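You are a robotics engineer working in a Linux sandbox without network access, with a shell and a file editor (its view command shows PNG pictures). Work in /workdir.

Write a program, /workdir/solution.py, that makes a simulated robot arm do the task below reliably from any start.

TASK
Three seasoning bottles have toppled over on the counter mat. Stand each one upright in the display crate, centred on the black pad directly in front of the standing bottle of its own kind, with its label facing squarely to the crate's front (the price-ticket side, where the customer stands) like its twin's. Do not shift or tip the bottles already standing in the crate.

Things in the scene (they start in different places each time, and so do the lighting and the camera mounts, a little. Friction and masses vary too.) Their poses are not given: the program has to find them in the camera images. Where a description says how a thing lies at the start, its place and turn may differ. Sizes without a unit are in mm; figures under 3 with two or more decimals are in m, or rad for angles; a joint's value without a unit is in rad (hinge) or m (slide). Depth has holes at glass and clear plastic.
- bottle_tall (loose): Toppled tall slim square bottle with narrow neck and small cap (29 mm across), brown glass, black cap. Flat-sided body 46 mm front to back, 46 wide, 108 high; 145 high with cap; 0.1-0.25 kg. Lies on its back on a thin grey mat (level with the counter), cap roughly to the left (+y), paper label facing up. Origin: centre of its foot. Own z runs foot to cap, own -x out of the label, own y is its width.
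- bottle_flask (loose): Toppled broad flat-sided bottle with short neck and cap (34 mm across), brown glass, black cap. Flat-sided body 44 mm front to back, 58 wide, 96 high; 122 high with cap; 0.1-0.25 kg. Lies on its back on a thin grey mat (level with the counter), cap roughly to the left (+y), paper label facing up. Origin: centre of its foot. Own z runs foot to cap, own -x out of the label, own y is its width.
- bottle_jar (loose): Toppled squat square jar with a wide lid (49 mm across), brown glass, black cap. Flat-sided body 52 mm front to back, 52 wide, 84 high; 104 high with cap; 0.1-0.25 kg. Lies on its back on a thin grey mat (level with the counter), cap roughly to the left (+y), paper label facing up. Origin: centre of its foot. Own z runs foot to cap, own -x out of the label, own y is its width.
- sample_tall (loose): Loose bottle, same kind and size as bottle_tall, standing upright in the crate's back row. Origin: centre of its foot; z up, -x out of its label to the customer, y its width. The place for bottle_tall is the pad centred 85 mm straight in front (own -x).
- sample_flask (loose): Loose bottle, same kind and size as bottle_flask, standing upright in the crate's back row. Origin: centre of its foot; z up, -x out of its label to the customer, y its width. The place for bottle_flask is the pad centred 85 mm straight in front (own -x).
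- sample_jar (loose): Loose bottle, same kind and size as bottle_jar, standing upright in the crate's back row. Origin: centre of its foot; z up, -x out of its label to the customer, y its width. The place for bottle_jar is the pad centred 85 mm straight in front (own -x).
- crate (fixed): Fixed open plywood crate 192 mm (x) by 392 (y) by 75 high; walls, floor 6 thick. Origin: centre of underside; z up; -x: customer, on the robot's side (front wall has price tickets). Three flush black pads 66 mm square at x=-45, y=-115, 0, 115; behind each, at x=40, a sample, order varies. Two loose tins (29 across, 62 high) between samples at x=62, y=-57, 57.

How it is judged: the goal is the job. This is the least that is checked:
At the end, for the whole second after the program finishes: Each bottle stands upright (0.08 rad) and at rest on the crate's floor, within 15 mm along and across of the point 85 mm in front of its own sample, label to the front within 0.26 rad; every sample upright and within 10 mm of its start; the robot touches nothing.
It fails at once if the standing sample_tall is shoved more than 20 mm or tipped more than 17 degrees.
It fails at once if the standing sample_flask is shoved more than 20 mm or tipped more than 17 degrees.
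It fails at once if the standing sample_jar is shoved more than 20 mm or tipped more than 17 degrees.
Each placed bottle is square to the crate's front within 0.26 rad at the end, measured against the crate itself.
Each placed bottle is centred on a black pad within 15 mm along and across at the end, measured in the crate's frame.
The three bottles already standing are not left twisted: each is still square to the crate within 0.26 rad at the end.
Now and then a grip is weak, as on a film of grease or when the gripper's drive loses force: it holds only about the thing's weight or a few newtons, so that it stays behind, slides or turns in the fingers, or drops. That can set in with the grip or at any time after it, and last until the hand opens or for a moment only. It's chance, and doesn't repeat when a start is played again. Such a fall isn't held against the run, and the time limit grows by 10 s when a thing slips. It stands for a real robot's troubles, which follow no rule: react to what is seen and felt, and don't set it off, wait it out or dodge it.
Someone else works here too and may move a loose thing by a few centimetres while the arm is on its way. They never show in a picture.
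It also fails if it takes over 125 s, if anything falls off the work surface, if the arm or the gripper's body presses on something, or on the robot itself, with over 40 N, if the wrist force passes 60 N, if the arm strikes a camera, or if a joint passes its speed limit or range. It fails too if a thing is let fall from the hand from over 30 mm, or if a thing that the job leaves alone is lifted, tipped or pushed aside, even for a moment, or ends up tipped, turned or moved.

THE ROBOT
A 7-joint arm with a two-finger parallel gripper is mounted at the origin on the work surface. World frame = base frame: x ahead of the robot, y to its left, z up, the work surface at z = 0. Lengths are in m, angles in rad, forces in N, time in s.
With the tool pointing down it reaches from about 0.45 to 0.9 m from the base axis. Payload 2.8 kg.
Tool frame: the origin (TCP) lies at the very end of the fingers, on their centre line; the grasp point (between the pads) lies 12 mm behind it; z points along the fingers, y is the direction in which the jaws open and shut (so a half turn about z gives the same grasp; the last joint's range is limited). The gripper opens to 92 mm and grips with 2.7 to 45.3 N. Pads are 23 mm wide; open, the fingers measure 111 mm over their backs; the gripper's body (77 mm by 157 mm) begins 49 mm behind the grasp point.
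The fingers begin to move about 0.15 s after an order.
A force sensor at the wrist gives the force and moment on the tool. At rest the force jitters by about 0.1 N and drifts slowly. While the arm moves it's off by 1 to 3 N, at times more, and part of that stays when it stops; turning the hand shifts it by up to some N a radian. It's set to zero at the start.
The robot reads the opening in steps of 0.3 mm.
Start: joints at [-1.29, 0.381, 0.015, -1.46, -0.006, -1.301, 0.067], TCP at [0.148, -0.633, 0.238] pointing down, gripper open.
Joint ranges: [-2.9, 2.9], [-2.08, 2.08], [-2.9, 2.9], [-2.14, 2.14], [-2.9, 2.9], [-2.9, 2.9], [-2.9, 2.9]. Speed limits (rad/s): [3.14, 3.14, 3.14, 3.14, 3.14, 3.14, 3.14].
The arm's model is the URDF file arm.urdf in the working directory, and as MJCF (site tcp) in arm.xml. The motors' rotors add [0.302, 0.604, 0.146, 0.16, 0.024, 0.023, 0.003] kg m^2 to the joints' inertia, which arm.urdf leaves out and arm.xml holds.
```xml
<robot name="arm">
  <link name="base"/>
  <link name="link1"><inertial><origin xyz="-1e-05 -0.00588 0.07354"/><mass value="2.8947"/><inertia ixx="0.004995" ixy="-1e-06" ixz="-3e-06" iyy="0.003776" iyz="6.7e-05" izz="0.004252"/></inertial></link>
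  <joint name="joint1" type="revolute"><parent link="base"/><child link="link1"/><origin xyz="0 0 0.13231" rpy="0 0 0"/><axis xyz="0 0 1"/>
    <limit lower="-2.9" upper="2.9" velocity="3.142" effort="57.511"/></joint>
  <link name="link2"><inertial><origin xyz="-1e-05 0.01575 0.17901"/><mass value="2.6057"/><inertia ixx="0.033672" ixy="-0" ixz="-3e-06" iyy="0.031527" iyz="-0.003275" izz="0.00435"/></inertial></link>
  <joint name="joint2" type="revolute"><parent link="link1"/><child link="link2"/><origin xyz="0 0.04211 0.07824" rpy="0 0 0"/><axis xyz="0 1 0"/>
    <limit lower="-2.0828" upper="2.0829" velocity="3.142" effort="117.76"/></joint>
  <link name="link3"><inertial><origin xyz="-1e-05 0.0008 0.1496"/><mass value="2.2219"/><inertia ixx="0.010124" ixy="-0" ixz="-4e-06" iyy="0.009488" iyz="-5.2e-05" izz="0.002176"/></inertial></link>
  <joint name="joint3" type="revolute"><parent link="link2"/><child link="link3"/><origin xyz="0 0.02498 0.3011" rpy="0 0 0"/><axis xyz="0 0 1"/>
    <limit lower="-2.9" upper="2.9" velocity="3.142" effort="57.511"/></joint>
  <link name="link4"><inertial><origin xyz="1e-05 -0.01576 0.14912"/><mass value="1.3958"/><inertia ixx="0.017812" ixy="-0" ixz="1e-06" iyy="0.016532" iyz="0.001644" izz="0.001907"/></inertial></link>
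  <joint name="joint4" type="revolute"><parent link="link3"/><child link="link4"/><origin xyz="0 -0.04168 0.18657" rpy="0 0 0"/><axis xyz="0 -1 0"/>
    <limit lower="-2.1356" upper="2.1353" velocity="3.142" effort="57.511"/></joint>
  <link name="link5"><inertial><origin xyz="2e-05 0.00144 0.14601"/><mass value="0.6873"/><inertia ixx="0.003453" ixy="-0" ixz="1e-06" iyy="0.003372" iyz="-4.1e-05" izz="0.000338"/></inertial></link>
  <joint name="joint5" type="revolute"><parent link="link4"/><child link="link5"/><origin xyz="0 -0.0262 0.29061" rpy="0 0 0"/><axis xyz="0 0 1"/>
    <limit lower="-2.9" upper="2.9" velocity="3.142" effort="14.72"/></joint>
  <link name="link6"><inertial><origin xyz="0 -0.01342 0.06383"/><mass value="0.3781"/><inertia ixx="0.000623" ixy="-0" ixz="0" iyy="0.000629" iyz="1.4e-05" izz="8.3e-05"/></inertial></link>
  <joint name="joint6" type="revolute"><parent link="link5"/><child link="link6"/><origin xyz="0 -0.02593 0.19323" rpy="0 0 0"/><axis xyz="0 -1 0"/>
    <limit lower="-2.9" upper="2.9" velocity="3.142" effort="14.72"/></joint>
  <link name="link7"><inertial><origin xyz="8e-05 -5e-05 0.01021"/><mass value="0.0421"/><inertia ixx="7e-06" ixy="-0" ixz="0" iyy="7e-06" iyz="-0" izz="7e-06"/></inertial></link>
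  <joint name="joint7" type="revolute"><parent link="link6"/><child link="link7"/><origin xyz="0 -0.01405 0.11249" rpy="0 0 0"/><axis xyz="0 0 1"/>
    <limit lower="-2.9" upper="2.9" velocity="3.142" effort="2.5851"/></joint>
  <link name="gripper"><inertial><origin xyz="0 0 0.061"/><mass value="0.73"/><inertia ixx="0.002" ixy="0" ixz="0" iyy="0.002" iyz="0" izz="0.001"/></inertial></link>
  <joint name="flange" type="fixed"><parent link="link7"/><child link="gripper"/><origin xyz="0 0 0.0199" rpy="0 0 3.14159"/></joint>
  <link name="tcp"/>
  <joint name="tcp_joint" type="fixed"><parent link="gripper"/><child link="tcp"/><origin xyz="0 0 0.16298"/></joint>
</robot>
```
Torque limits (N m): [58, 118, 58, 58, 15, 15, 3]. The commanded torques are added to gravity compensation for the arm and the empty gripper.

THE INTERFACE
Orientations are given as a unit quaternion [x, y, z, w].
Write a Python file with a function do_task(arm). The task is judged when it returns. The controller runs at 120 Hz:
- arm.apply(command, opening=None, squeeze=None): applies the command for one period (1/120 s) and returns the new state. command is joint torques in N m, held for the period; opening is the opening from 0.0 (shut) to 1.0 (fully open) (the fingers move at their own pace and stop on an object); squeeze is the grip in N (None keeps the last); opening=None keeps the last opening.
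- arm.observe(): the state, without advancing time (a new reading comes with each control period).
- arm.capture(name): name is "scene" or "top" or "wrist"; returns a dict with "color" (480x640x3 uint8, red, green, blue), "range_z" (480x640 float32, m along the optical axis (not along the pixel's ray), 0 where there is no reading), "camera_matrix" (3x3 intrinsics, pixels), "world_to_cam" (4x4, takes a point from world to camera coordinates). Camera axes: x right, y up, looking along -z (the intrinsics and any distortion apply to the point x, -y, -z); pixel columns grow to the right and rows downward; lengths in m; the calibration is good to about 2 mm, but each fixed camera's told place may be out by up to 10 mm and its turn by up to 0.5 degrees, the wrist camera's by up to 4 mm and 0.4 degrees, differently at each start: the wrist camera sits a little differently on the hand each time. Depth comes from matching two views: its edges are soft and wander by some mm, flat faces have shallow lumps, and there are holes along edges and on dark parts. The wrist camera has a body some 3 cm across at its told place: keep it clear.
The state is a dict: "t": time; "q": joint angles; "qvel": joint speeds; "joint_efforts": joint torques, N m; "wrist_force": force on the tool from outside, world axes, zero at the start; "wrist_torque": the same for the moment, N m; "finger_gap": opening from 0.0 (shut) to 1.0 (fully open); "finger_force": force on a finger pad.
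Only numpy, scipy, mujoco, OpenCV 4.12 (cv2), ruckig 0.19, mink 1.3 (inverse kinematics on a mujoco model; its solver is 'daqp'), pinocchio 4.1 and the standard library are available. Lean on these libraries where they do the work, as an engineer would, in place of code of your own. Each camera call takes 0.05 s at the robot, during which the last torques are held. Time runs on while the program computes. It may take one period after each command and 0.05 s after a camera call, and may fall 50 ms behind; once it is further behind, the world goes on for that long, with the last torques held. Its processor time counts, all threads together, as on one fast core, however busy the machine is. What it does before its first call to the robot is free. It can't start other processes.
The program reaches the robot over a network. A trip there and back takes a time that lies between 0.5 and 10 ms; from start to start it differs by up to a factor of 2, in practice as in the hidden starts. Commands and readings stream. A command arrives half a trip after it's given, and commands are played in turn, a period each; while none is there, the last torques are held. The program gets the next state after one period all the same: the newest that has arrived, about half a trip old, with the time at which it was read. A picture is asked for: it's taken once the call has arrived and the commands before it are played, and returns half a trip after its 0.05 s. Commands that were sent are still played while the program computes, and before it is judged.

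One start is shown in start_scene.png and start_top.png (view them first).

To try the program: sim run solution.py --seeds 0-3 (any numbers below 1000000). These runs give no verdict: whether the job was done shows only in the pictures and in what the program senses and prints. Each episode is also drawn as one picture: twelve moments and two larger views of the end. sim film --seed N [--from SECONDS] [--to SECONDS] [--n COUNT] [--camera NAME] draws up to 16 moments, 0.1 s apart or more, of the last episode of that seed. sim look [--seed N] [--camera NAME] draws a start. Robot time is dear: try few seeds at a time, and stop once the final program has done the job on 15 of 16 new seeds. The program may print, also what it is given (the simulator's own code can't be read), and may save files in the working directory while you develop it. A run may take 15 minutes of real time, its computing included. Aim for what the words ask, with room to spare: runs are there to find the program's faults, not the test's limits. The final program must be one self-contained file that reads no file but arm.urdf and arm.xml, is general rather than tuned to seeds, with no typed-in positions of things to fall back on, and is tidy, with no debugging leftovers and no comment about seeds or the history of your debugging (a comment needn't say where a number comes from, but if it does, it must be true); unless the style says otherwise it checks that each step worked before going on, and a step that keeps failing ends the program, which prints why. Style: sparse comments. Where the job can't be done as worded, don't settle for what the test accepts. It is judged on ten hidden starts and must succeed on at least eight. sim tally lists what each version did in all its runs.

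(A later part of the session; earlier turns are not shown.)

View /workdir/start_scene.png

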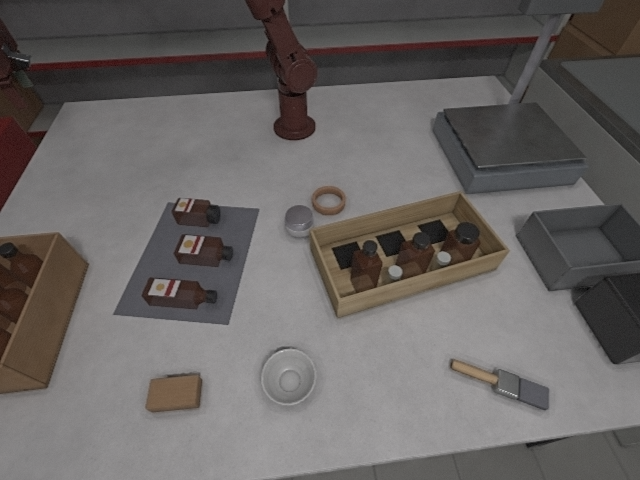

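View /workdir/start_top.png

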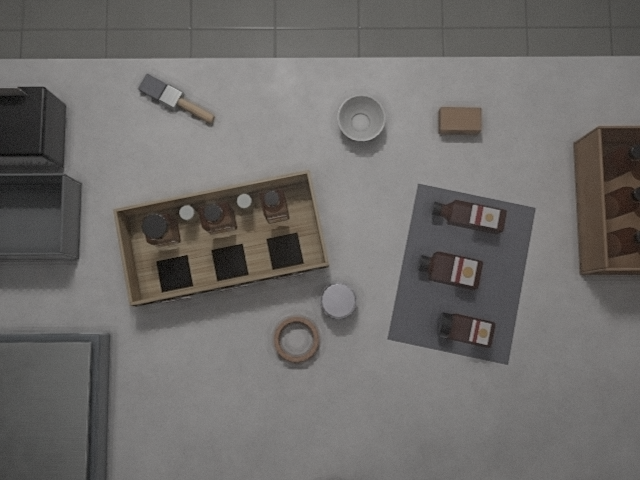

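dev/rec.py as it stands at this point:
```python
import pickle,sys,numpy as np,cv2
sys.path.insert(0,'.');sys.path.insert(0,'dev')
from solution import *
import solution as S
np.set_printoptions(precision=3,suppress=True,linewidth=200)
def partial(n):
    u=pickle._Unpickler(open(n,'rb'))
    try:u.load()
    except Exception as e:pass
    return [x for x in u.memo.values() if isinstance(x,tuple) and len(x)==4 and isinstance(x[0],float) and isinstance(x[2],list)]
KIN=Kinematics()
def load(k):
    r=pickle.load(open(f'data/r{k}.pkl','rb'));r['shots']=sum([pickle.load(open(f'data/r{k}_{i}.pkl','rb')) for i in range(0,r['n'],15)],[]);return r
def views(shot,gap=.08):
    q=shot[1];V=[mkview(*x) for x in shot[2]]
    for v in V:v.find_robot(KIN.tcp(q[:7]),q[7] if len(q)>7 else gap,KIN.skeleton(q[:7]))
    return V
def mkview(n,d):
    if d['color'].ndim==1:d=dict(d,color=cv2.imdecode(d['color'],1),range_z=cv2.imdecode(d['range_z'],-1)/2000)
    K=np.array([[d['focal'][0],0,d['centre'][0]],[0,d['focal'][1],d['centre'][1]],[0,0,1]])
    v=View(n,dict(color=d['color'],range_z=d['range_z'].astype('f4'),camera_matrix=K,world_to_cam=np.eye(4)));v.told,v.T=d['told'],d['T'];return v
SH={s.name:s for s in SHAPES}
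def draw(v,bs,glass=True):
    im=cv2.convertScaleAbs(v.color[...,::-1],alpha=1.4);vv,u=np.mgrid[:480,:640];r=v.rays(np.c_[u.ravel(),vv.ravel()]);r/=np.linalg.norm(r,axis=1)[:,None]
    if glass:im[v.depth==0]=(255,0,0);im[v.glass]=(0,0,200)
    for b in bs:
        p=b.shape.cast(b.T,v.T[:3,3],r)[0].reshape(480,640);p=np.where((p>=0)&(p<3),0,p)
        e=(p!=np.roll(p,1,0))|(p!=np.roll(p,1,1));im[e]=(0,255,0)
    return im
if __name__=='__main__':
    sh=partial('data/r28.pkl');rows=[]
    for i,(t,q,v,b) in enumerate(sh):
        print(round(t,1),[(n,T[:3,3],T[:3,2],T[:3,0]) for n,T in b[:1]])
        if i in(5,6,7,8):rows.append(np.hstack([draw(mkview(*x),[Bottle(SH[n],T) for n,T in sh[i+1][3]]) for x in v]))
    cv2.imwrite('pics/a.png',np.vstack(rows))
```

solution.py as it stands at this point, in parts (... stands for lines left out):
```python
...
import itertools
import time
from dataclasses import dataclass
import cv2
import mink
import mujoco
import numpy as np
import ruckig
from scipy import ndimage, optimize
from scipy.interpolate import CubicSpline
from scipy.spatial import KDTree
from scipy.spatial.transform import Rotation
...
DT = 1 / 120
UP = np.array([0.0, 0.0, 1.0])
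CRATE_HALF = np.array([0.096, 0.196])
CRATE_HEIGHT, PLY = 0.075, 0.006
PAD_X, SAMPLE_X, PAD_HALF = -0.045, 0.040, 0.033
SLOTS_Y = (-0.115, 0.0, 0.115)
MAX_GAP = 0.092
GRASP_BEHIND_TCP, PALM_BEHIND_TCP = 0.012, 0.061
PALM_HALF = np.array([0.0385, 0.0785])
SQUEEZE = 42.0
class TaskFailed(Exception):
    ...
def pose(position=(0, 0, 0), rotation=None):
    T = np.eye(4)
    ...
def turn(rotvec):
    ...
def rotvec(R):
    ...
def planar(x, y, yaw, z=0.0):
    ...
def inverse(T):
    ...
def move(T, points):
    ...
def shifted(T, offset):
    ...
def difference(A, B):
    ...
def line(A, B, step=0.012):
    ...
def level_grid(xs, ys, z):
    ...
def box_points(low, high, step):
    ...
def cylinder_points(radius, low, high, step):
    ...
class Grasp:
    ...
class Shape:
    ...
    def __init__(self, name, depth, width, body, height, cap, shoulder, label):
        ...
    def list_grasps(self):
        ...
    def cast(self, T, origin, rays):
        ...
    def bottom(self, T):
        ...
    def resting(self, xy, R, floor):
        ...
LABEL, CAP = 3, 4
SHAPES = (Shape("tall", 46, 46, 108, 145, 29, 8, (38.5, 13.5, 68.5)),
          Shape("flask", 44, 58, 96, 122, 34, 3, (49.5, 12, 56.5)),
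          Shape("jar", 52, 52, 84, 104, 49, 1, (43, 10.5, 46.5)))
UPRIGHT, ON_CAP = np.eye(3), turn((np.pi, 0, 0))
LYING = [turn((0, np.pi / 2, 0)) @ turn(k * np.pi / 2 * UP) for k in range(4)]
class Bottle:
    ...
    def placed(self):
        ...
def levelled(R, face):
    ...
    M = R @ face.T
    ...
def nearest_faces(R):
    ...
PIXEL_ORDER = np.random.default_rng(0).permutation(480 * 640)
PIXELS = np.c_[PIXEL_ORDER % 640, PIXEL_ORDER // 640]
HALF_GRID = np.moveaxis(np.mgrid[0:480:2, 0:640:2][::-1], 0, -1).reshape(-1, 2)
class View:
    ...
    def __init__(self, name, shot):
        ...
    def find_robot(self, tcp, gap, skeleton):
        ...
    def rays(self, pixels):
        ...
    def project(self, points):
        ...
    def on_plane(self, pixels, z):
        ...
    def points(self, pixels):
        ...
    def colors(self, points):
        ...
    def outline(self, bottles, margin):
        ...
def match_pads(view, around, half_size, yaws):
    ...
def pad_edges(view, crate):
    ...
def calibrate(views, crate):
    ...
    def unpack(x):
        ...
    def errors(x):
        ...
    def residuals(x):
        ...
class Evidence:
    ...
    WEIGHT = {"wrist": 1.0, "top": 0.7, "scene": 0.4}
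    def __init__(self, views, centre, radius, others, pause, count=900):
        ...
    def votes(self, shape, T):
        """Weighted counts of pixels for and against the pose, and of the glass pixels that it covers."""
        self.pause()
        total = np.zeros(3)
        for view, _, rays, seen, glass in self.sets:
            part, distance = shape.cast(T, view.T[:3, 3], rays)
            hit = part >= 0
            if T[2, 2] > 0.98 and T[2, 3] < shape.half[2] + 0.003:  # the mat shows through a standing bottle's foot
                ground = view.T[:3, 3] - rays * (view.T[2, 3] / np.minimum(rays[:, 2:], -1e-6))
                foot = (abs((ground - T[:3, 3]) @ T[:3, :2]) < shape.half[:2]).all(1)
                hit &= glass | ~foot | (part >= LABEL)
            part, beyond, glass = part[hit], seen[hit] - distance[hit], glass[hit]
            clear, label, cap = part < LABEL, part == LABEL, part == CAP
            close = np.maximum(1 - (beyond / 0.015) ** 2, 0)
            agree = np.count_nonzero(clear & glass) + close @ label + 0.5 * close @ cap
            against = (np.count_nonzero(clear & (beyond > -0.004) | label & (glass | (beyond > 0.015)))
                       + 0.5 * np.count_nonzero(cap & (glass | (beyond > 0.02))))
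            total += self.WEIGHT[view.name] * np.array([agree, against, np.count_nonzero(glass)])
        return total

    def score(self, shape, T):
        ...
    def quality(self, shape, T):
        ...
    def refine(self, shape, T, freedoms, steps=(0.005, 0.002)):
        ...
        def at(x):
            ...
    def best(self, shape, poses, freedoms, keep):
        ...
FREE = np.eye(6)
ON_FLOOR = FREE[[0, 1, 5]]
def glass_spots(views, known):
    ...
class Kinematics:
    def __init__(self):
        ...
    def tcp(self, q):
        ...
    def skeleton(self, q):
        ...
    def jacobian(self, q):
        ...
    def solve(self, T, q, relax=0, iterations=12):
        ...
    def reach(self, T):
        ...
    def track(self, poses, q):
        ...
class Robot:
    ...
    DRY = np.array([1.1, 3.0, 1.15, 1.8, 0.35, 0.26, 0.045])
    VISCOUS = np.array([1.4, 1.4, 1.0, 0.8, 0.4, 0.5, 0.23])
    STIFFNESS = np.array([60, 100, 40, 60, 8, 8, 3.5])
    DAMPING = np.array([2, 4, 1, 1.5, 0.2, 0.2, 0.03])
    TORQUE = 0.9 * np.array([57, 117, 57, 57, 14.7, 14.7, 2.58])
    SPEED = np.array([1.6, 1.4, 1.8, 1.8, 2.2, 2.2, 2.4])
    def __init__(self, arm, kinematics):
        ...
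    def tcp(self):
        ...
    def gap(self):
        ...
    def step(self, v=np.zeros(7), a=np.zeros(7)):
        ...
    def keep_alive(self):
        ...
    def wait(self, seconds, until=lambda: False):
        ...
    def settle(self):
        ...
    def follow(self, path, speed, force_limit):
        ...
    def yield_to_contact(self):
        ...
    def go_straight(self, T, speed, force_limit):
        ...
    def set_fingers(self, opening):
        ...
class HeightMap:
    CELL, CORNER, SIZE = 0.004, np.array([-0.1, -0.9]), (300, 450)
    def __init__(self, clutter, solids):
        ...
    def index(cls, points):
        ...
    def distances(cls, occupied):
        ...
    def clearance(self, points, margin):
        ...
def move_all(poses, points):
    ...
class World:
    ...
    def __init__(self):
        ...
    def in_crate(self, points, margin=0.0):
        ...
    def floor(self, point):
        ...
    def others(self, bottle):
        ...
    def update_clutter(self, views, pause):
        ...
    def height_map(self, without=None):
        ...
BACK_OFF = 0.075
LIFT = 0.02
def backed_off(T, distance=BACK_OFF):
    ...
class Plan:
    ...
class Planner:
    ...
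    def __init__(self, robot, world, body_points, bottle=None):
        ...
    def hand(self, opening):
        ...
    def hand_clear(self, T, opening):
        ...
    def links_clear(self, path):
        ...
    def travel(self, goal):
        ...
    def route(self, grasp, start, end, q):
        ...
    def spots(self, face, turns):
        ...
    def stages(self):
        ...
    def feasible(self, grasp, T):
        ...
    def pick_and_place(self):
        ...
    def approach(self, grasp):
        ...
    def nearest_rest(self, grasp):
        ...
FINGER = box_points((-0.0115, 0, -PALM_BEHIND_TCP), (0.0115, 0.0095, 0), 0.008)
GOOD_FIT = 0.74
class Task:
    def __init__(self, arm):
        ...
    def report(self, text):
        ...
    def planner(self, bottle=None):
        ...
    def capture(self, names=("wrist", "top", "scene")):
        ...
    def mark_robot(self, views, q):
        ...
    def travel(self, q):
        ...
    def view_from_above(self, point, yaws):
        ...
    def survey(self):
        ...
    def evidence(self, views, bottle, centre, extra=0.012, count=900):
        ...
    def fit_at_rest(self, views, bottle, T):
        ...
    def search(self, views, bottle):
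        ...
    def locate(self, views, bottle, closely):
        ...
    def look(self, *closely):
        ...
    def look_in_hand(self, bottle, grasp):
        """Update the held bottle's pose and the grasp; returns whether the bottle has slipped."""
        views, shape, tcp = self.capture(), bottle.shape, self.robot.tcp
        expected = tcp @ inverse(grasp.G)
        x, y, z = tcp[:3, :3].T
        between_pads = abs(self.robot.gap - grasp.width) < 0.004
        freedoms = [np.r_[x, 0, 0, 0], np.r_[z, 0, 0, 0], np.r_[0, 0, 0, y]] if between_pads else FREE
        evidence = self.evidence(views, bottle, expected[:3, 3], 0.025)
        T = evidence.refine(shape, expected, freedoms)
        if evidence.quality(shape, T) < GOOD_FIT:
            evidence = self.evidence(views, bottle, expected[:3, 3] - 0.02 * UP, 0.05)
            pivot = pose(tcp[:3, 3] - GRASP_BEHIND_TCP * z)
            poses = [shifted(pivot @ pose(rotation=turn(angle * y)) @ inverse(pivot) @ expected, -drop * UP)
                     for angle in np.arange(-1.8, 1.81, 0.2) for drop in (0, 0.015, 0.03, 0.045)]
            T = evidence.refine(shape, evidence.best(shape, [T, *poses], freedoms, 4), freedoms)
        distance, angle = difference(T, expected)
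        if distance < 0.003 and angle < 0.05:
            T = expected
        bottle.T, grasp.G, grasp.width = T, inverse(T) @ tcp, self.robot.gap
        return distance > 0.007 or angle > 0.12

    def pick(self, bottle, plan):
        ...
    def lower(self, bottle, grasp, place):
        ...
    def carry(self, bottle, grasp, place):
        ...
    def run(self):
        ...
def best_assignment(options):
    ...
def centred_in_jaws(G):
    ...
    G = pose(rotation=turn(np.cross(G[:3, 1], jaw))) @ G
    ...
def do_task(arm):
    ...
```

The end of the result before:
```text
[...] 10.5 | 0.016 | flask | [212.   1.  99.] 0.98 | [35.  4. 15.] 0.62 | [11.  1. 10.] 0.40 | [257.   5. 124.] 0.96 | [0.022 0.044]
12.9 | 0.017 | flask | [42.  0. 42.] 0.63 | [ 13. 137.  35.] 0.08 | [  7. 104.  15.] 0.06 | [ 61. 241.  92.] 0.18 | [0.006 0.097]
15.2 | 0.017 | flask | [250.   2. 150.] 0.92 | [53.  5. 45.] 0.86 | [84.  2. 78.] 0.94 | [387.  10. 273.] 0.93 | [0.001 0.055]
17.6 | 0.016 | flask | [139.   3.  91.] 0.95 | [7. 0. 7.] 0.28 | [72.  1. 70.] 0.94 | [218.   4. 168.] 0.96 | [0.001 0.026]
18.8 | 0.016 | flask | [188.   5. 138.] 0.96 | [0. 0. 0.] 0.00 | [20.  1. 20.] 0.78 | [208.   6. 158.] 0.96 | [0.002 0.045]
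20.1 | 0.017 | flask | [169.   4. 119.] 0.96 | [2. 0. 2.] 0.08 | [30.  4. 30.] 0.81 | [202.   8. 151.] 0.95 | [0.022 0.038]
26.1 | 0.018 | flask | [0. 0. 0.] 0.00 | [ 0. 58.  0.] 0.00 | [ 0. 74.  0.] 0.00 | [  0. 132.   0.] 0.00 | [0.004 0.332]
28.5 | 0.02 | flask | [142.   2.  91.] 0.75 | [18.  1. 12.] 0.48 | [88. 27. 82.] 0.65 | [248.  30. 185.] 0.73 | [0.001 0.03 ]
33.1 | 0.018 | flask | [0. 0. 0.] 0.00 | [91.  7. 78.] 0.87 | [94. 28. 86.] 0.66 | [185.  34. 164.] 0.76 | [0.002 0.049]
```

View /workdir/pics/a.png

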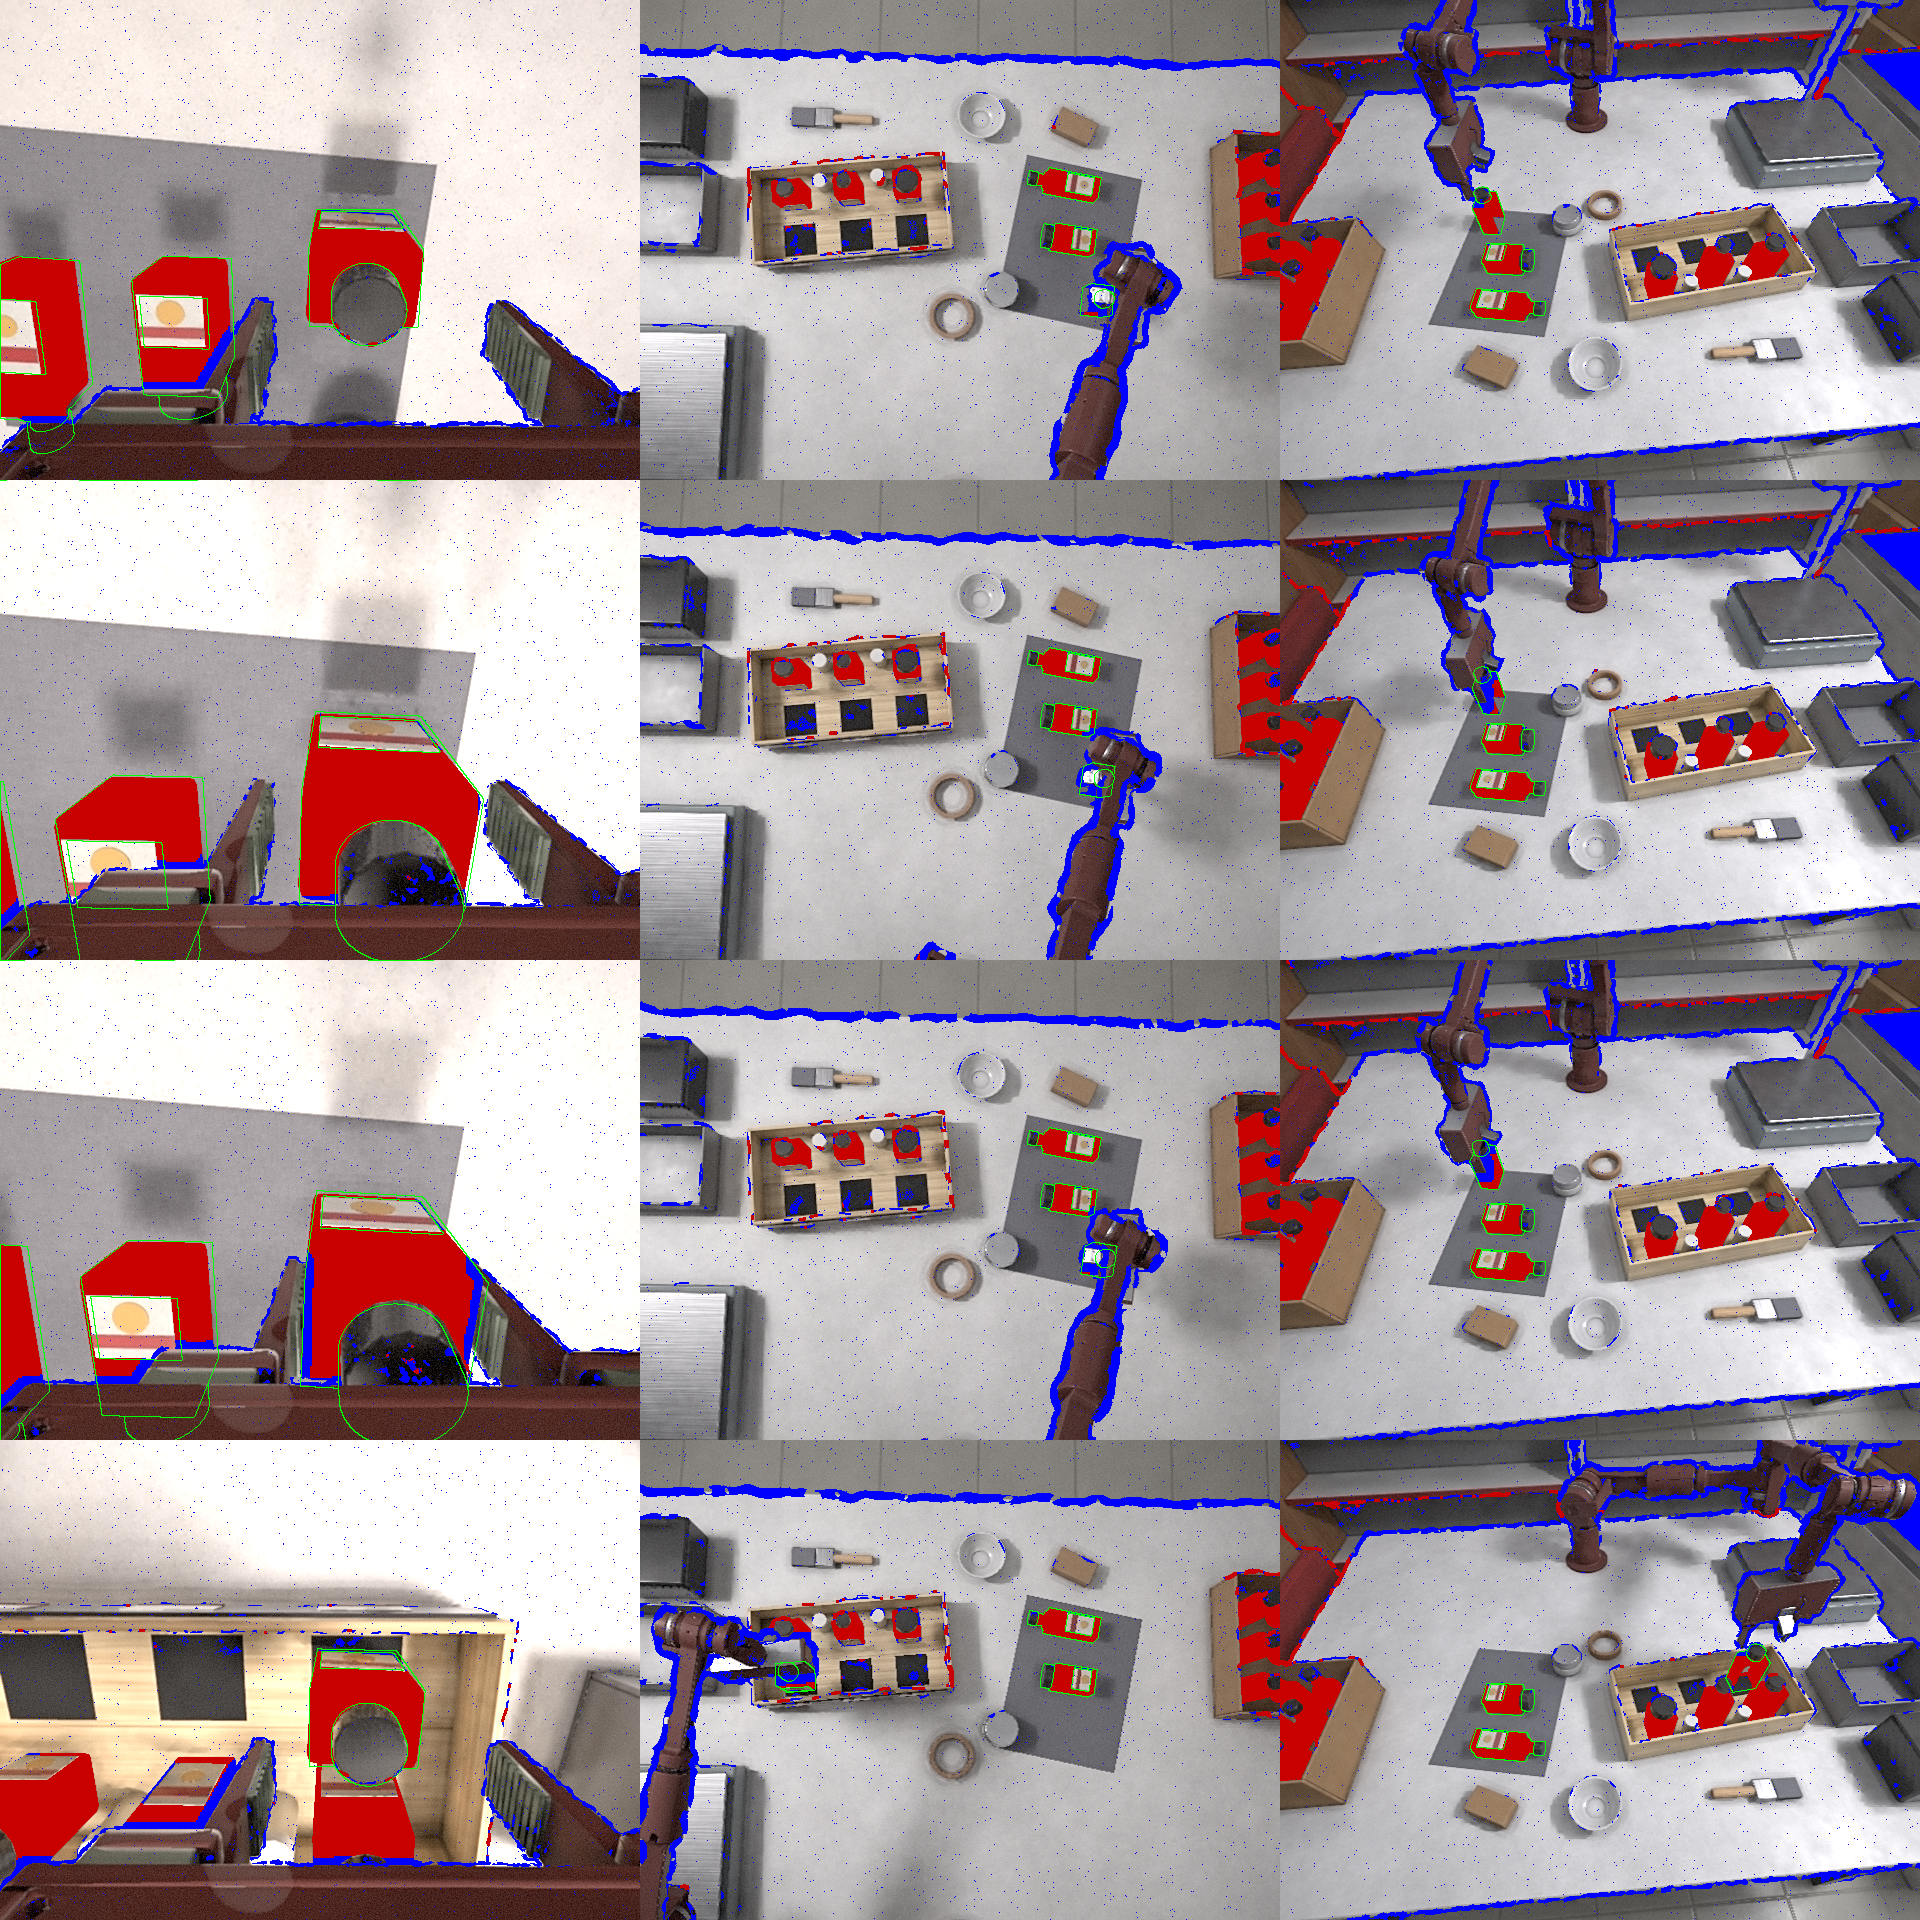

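```bash
cd /workdir; rm data/r28.pkl data/r200.pkl; python3 - <<'E'
s=open('solution.py').read()
def rep(a,b,n=1):
    global s
    assert s.count(a)==n,(a,s.count(a));s=s.replace(a,b)
rep('''            if T[2, 2] > 0.98 and T[2, 3] < shape.half[2] + 0.003:  # the mat shows through a standing bottle's foot
                ground = view.T[:3, 3] - rays * (view.T[2, 3] / np.minimum(rays[:, 2:], -1e-6))
''','''            sole = T[2, 3] - shape.half[2]
            if T[2, 2] > 0.98 and sole < PLY + 0.003:  # the floor shows through a standing bottle's foot
                ground = view.T[:3, 3] + rays * ((sole - view.T[2, 3]) / np.minimum(rays[:, 2:], -1e-6))
''')
rep('''        distance, angle = difference(T, expected)
        if distance < 0.003 and angle < 0.05:
            T = expected
''','''        if evidence.score(shape, T) < 1.06 * evidence.score(shape, expected) + 6:
            T = expected
        distance, angle = difference(T, expected)
''')
open('solution.py','w').write(s)
E
cat solution.py dev/tail.py > dev/logged.py; sim run dev/logged.py --seeds 1-3
cat > dev/notes.py <<'E'
from rec import *
for k in sys.argv[1:]:
    r=pickle.load(open(f'data/r{k}.pkl','rb'));print('--',k)
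    for n in r['notes']:print(round(n[0],1),n[1],n[2],round(n[3],2),n[4][:3,3],n[4][:3,2],np.round(n[5],3) if len(n)>5 else '')
E
```

```text
seed 1: ran (74.95 s, 0.95 s of it while the program computed)
  peaks (forces smoothed over 0.04 s; joint_speed as a share of its limit): {'wrist_N': 3.1, 'joint_speed': 0.76}
  printed:
       5.3 s  flask: turning it on the counter
      16.4 s  flask: to its pad
      28.7 s  jar: turning it on the counter
      39.1 s  jar: to its pad
      50.4 s  tall: turning it on the counter
      60.8 s  tall: to its pad
      72.8 s  all three bottles stand on their pads
    flask off by [0.0024 0.0341]
    jar off by [0.002  0.0207]
    tall off by [0.0001 0.037 ]
    data/r27.pkl
seed 2: ran (75.26 s, 0.93 s of it while the program computed)
  peaks (forces smoothed over 0.04 s; joint_speed as a share of its limit): {'wrist_N': 3.02, 'joint_speed': 0.76}
  printed:
       5.4 s  flask: turning it on the counter
      15.5 s  flask: to its pad
      29.0 s  tall: turning it on the counter
      40.3 s  tall: to its pad
      51.7 s  jar: turning it on the counter
      62.3 s  jar: to its pad
      73.2 s  all three bottles stand on their pads
    flask off by [0.0016 0.0251]
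    tall off by [0.001  0.0474]
    jar off by [0.002 0.051]
    data/r208.pkl
seed 3: ran (121.72 s, 1.57 s of it while the program computed)
  peaks (forces smoothed over 0.04 s; joint_speed as a share of its limit): {'wrist_N': 3.71, 'joint_speed': 0.76}
  printed:
       5.4 s  tall: turning it on the counter
      16.1 s  tall: to its pad
      29.7 s  flask: turning it on the counter
      40.7 s  flask: to its pad
      44.8 s  flask: slipping, putting it down
      46.3 s  flask: to its pad
      56.5 s  jar: turning it on the counter
      67.1 s  jar: to its pad
      71.2 s  jar: slipping, putting it down
      72.7 s  jar: to its pad
      73.4 s  jar: the scene has changed
      73.6 s  jar: turning it on the counter
      81.9 s  jar: to its pad
      84.7 s  jar: the scene has changed
      85.0 s  jar: turning it on the counter
      95.2 s  jar: to its pad
     106.5 s  tall: to its pad
     112.7 s  tall: to its pad
     119.2 s  all three bottles stand on their pads
    tall off by [0.0014 0.077 ]
    flask off by [0.0019 0.0576]
    jar off by [0.0012 0.0877]
    data/r428.pkl
seed 1 drawn, picture: /workdir/pics/film_8_1.png
seed 2 drawn, picture: /workdir/pics/film_8_2.png
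seed 3 drawn, picture: /workdir/pics/film_8_3.png
3 run
```

```bash
cd /workdir; python3 dev/notes.py 428; sim film --seed 3 --from 70 --to 98 --n 16
```

View /workdir/pics/film_8_3.png

```text
-- 428
8.7 rest tall 0.96 [ 0.406 -0.209  0.023] [0.212 0.977 0.   ] 
9.9 rest tall 0.97 [ 0.406 -0.209  0.023] [0.212 0.977 0.   ] 
11.1 hand tall 0.92 [ 0.406 -0.209  0.042] [0.212 0.977 0.001] [0. 0.]
13.6 hand tall 0.82 [ 0.403 -0.309  0.075] [-0.001 -0.012  1.   ] [0.005 0.014]
16.0 rest tall 0.93 [ 0.404 -0.313  0.054] [0. 0. 1.] 
18.0 rest tall 0.96 [ 0.405 -0.315  0.054] [0. 0. 1.] 
19.2 rest tall 0.97 [ 0.405 -0.315  0.054] [0. 0. 1.] 
20.5 hand tall 0.93 [ 0.405 -0.313  0.075] [0.003 0.017 1.   ] [0.002 0.019]
26.8 hand tall 0.96 [0.462 0.323 0.14 ] [-0.008 -0.003  1.   ] [0.001 0.009]
29.6 rest tall 0.92 [0.465 0.323 0.06 ] [0. 0. 1.] 
33.8 rest flask 0.95 [ 0.635 -0.253  0.022] [0.251 0.968 0.   ] 
35.0 rest flask 0.98 [ 0.636 -0.253  0.022] [0.268 0.963 0.   ] 
36.1 hand flask 0.96 [ 0.636 -0.255  0.043] [ 0.248  0.969 -0.006] [0. 0.]
38.2 hand flask 0.94 [ 0.636 -0.252  0.07 ] [-0.002 -0.016  1.   ] [0.005 0.017]
40.7 rest flask 0.92 [ 0.634 -0.26   0.048] [0. 0. 1.] 
42.4 rest flask 0.94 [ 0.634 -0.26   0.048] [0. 0. 1.] 
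43.6 rest flask 0.98 [ 0.635 -0.26   0.048] [0. 0. 1.] 
44.8 hand flask 0.95 [ 0.634 -0.26   0.049] [0.005 0.012 1.   ] [0.019 0.013]
46.3 rest flask 0.95 [ 0.634 -0.259  0.048] [0. 0. 1.] 
47.0 rest flask 0.96 [ 0.635 -0.261  0.048] [0. 0. 1.] 
48.2 rest flask 0.98 [ 0.634 -0.26   0.048] [0. 0. 1.] 
49.4 hand flask 0.94 [ 0.635 -0.259  0.067] [0.001 0.    1.   ] [0. 0.]
54.1 hand flask 0.95 [0.491 0.212 0.074] [ 0.    -0.001  1.   ] [0. 0.]
56.5 rest flask 0.92 [0.491 0.211 0.054] [0. 0. 1.] 
59.9 rest jar 0.93 [ 0.514 -0.258  0.026] [0.178 0.984 0.   ] 
61.1 rest jar 0.93 [ 0.515 -0.257  0.026] [0.21  0.978 0.   ] 
62.3 hand jar 0.94 [ 0.515 -0.259  0.046] [ 0.176  0.984 -0.003] [0. 0.]
64.5 hand jar 0.88 [ 0.515 -0.256  0.064] [-0.    -0.013  1.   ] [0.004 0.015]
67.0 rest jar 0.9 [ 0.516 -0.262  0.042] [0. 0. 1.] 
68.8 rest jar 0.93 [ 0.515 -0.262  0.042] [0. 0. 1.] 
70.0 rest jar 0.94 [ 0.515 -0.261  0.042] [0. 0. 1.] 
71.2 hand jar 0.93 [ 0.514 -0.262  0.042] [0.003 0.012 1.   ] [0.02  0.014]
72.6 rest jar 0.92 [ 0.515 -0.261  0.042] [0. 0. 1.] 
73.4 rest jar 0.92 [ 0.515 -0.262  0.042] [0. 0. 1.] 
75.7 rest jar 0.92 [ 0.515 -0.26   0.042] [0. 0. 1.] 
76.9 rest jar 0.96 [ 0.515 -0.263  0.042] [0. 0. 1.] 
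78.0 hand jar 0.91 [ 0.515 -0.263  0.061] [-0.001  0.001  1.   ] [0. 0.]
79.4 hand jar 0.9 [ 0.415 -0.288  0.062] [-0.002  0.004  1.   ] [0. 0.]
81.9 rest jar 0.89 [ 0.415 -0.288  0.042] [0. 0. 1.] 
84.7 rest jar 0.86 [ 0.416 -0.287  0.042] [0. 0. 1.] 
88.1 rest jar 0.91 [ 0.417 -0.288  0.042] [0. 0. 1.] 
89.3 rest jar 0.95 [ 0.417 -0.287  0.042] [0. 0. 1.] 
90.5 hand jar 0.95 [ 0.417 -0.286  0.061] [-0.004 -0.001  1.   ] [0. 0.]
92.7 hand jar 0.96 [ 0.517 -0.338  0.062] [-0.005  0.004  1.   ] [0. 0.]
95.2 rest jar 0.92 [ 0.516 -0.339  0.042] [0. 0. 1.] 
97.8 rest jar 0.88 [ 0.516 -0.338  0.042] [0. 0. 1.] 
98.9 rest jar 0.91 [ 0.515 -0.338  0.042] [0. 0. 1.] 
100.1 hand jar 0.93 [ 0.515 -0.338  0.061] [ 0.001 -0.001  1.   ] [0. 0.]
102.7 hand jar 0.95 [0.521 0.101 0.118] [-0.005 -0.004  1.   ] [0. 0.]
105.5 rest jar 0.92 [0.519 0.101 0.048] [0. 0. 1.] 
106.4 rest tall 0.94 [0.462 0.324 0.06 ] [0. 0. 1.] 
106.5 rest flask 0.91 [0.49  0.213 0.054] [0. 0. 1.] 
106.5 rest jar 0.91 [0.518 0.101 0.048] [0. 0. 1.] 
107.8 rest tall 0.87 [0.462 0.324 0.06 ] [0. 0. 1.] 
109.0 rest tall 0.97 [0.463 0.323 0.06 ] [0. 0. 1.] 
110.2 hand tall 0.96 [0.462 0.324 0.08 ] [0. 0. 1.] [0. 0.]
112.6 rest tall 0.92 [0.464 0.323 0.06 ] [0. 0. 1.] 
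113.4 rest tall 0.92 [0.464 0.323 0.06 ] [0. 0. 1.] 
114.6 rest tall 0.94 [0.463 0.323 0.06 ] [0. 0. 1.] 
115.7 hand tall 0.96 [0.463 0.323 0.08 ] [ 0.001 -0.002  1.   ] [0. 0.]
118.2 rest tall 0.92 [0.463 0.324 0.06 ] [0. 0. 1.] 
119.0 rest tall 0.93 [0.464 0.323 0.06 ] [0. 0. 1.] 
119.1 rest flask 0.91 [0.492 0.211 0.054] [0. 0. 1.] 
119.2 rest jar 0.91 [0.519 0.1   0.048] [0. 0. 1.] 
picture: /workdir/pics/part_2_3.png
```

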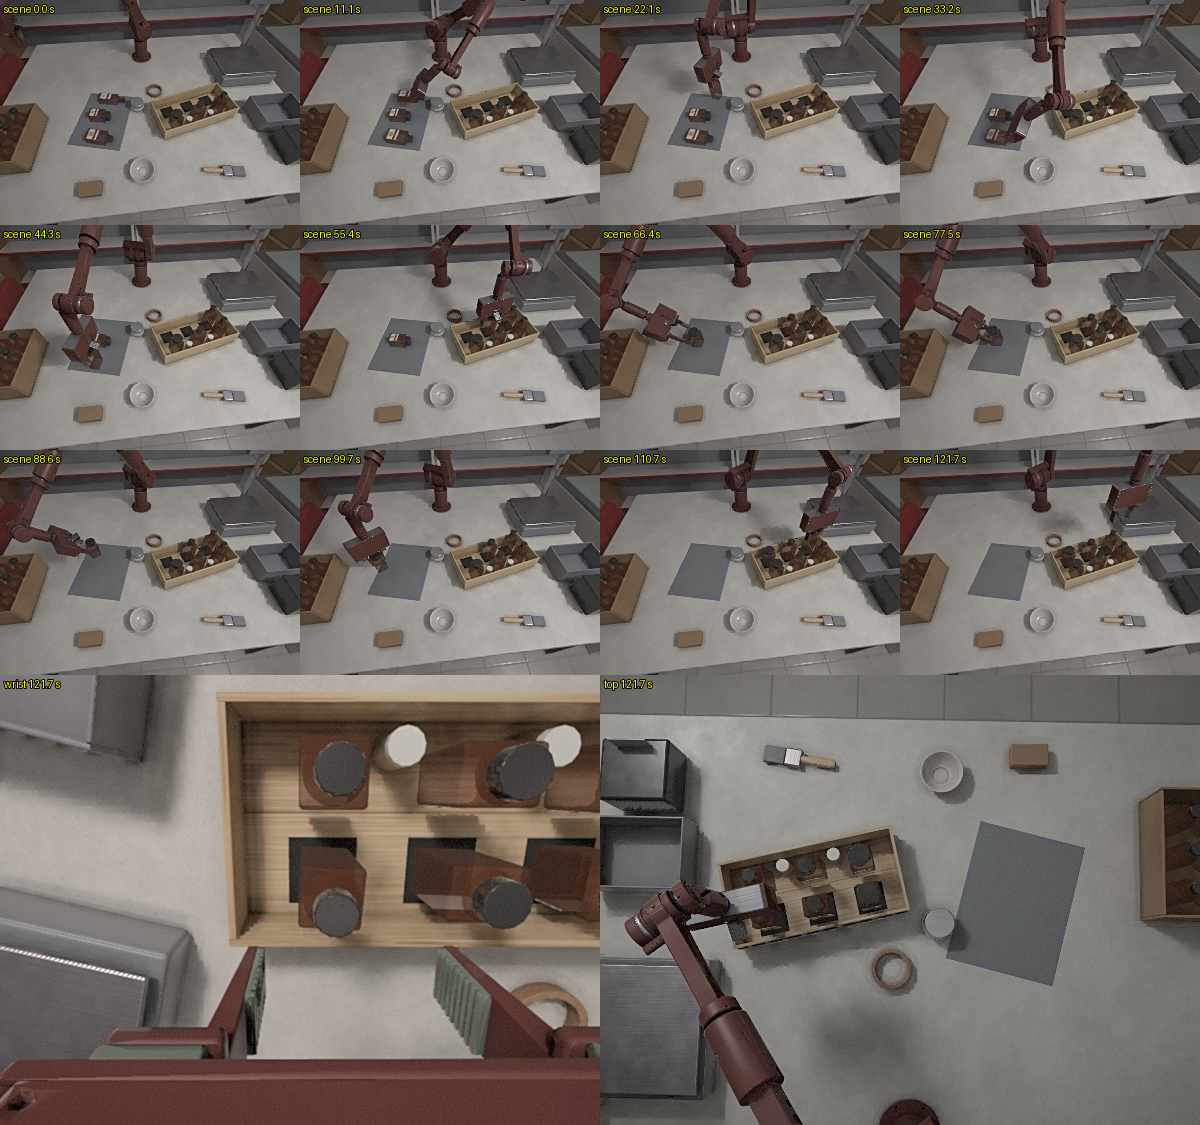

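```bash
cd /workdir; cat > dev/d2.py <<'E'
from rec import *
r=load(428);smp=[Bottle(SH[n],T) for n,T in r['samples']]
for n in r['notes']:
    if n[2]=='jar' and 66<n[0]<98:print(round(n[0],1),n[1],np.arctan2(n[4][1,0],n[4][0,0]).round(2))
rows=[]
for i,s in enumerate(r['shots']):
    if any(abs(s[0]-t)<.45 for t in(38.1,73.2,84.5,106.2)):
        V=views(s);bs=[Bottle(SH[n],T) for n,T in r['shots'][i+1][3]]
        if s[0]<40:bs[1].T=[n[4] for n in r['notes'] if abs(n[0]-38.2)<.2][0]
        rows.append(np.hstack([draw(x,bs) for x in V]));print(s[0])
cv2.imwrite('pics/a.png',np.vstack(rows))
cv2.imwrite('pics/b.png',cv2.resize(cv2.applyColorMap(np.clip(r['clutter']*2000,0,255).astype('u1'),2)[::-1,::-1],None,fx=2,fy=2,interpolation=0))
E
python3 dev/d2.py
```

View /workdir/pics/a.png

View /workdir/pics/b.png

```text
67.0 rest 1.41
68.8 rest 1.46
70.0 rest 1.39
71.2 hand 1.46
72.6 rest 1.47
73.4 rest 1.52
75.7 rest 1.43
76.9 rest 1.46
78.0 hand 1.43
79.4 hand 0.53
81.9 rest 0.52
84.7 rest 0.54
88.1 rest 0.53
89.3 rest 0.55
90.5 hand 0.53
92.7 hand 0.54
95.2 rest 0.57
97.8 rest 0.6
38.2083
73.35
84.625
106.3667
```

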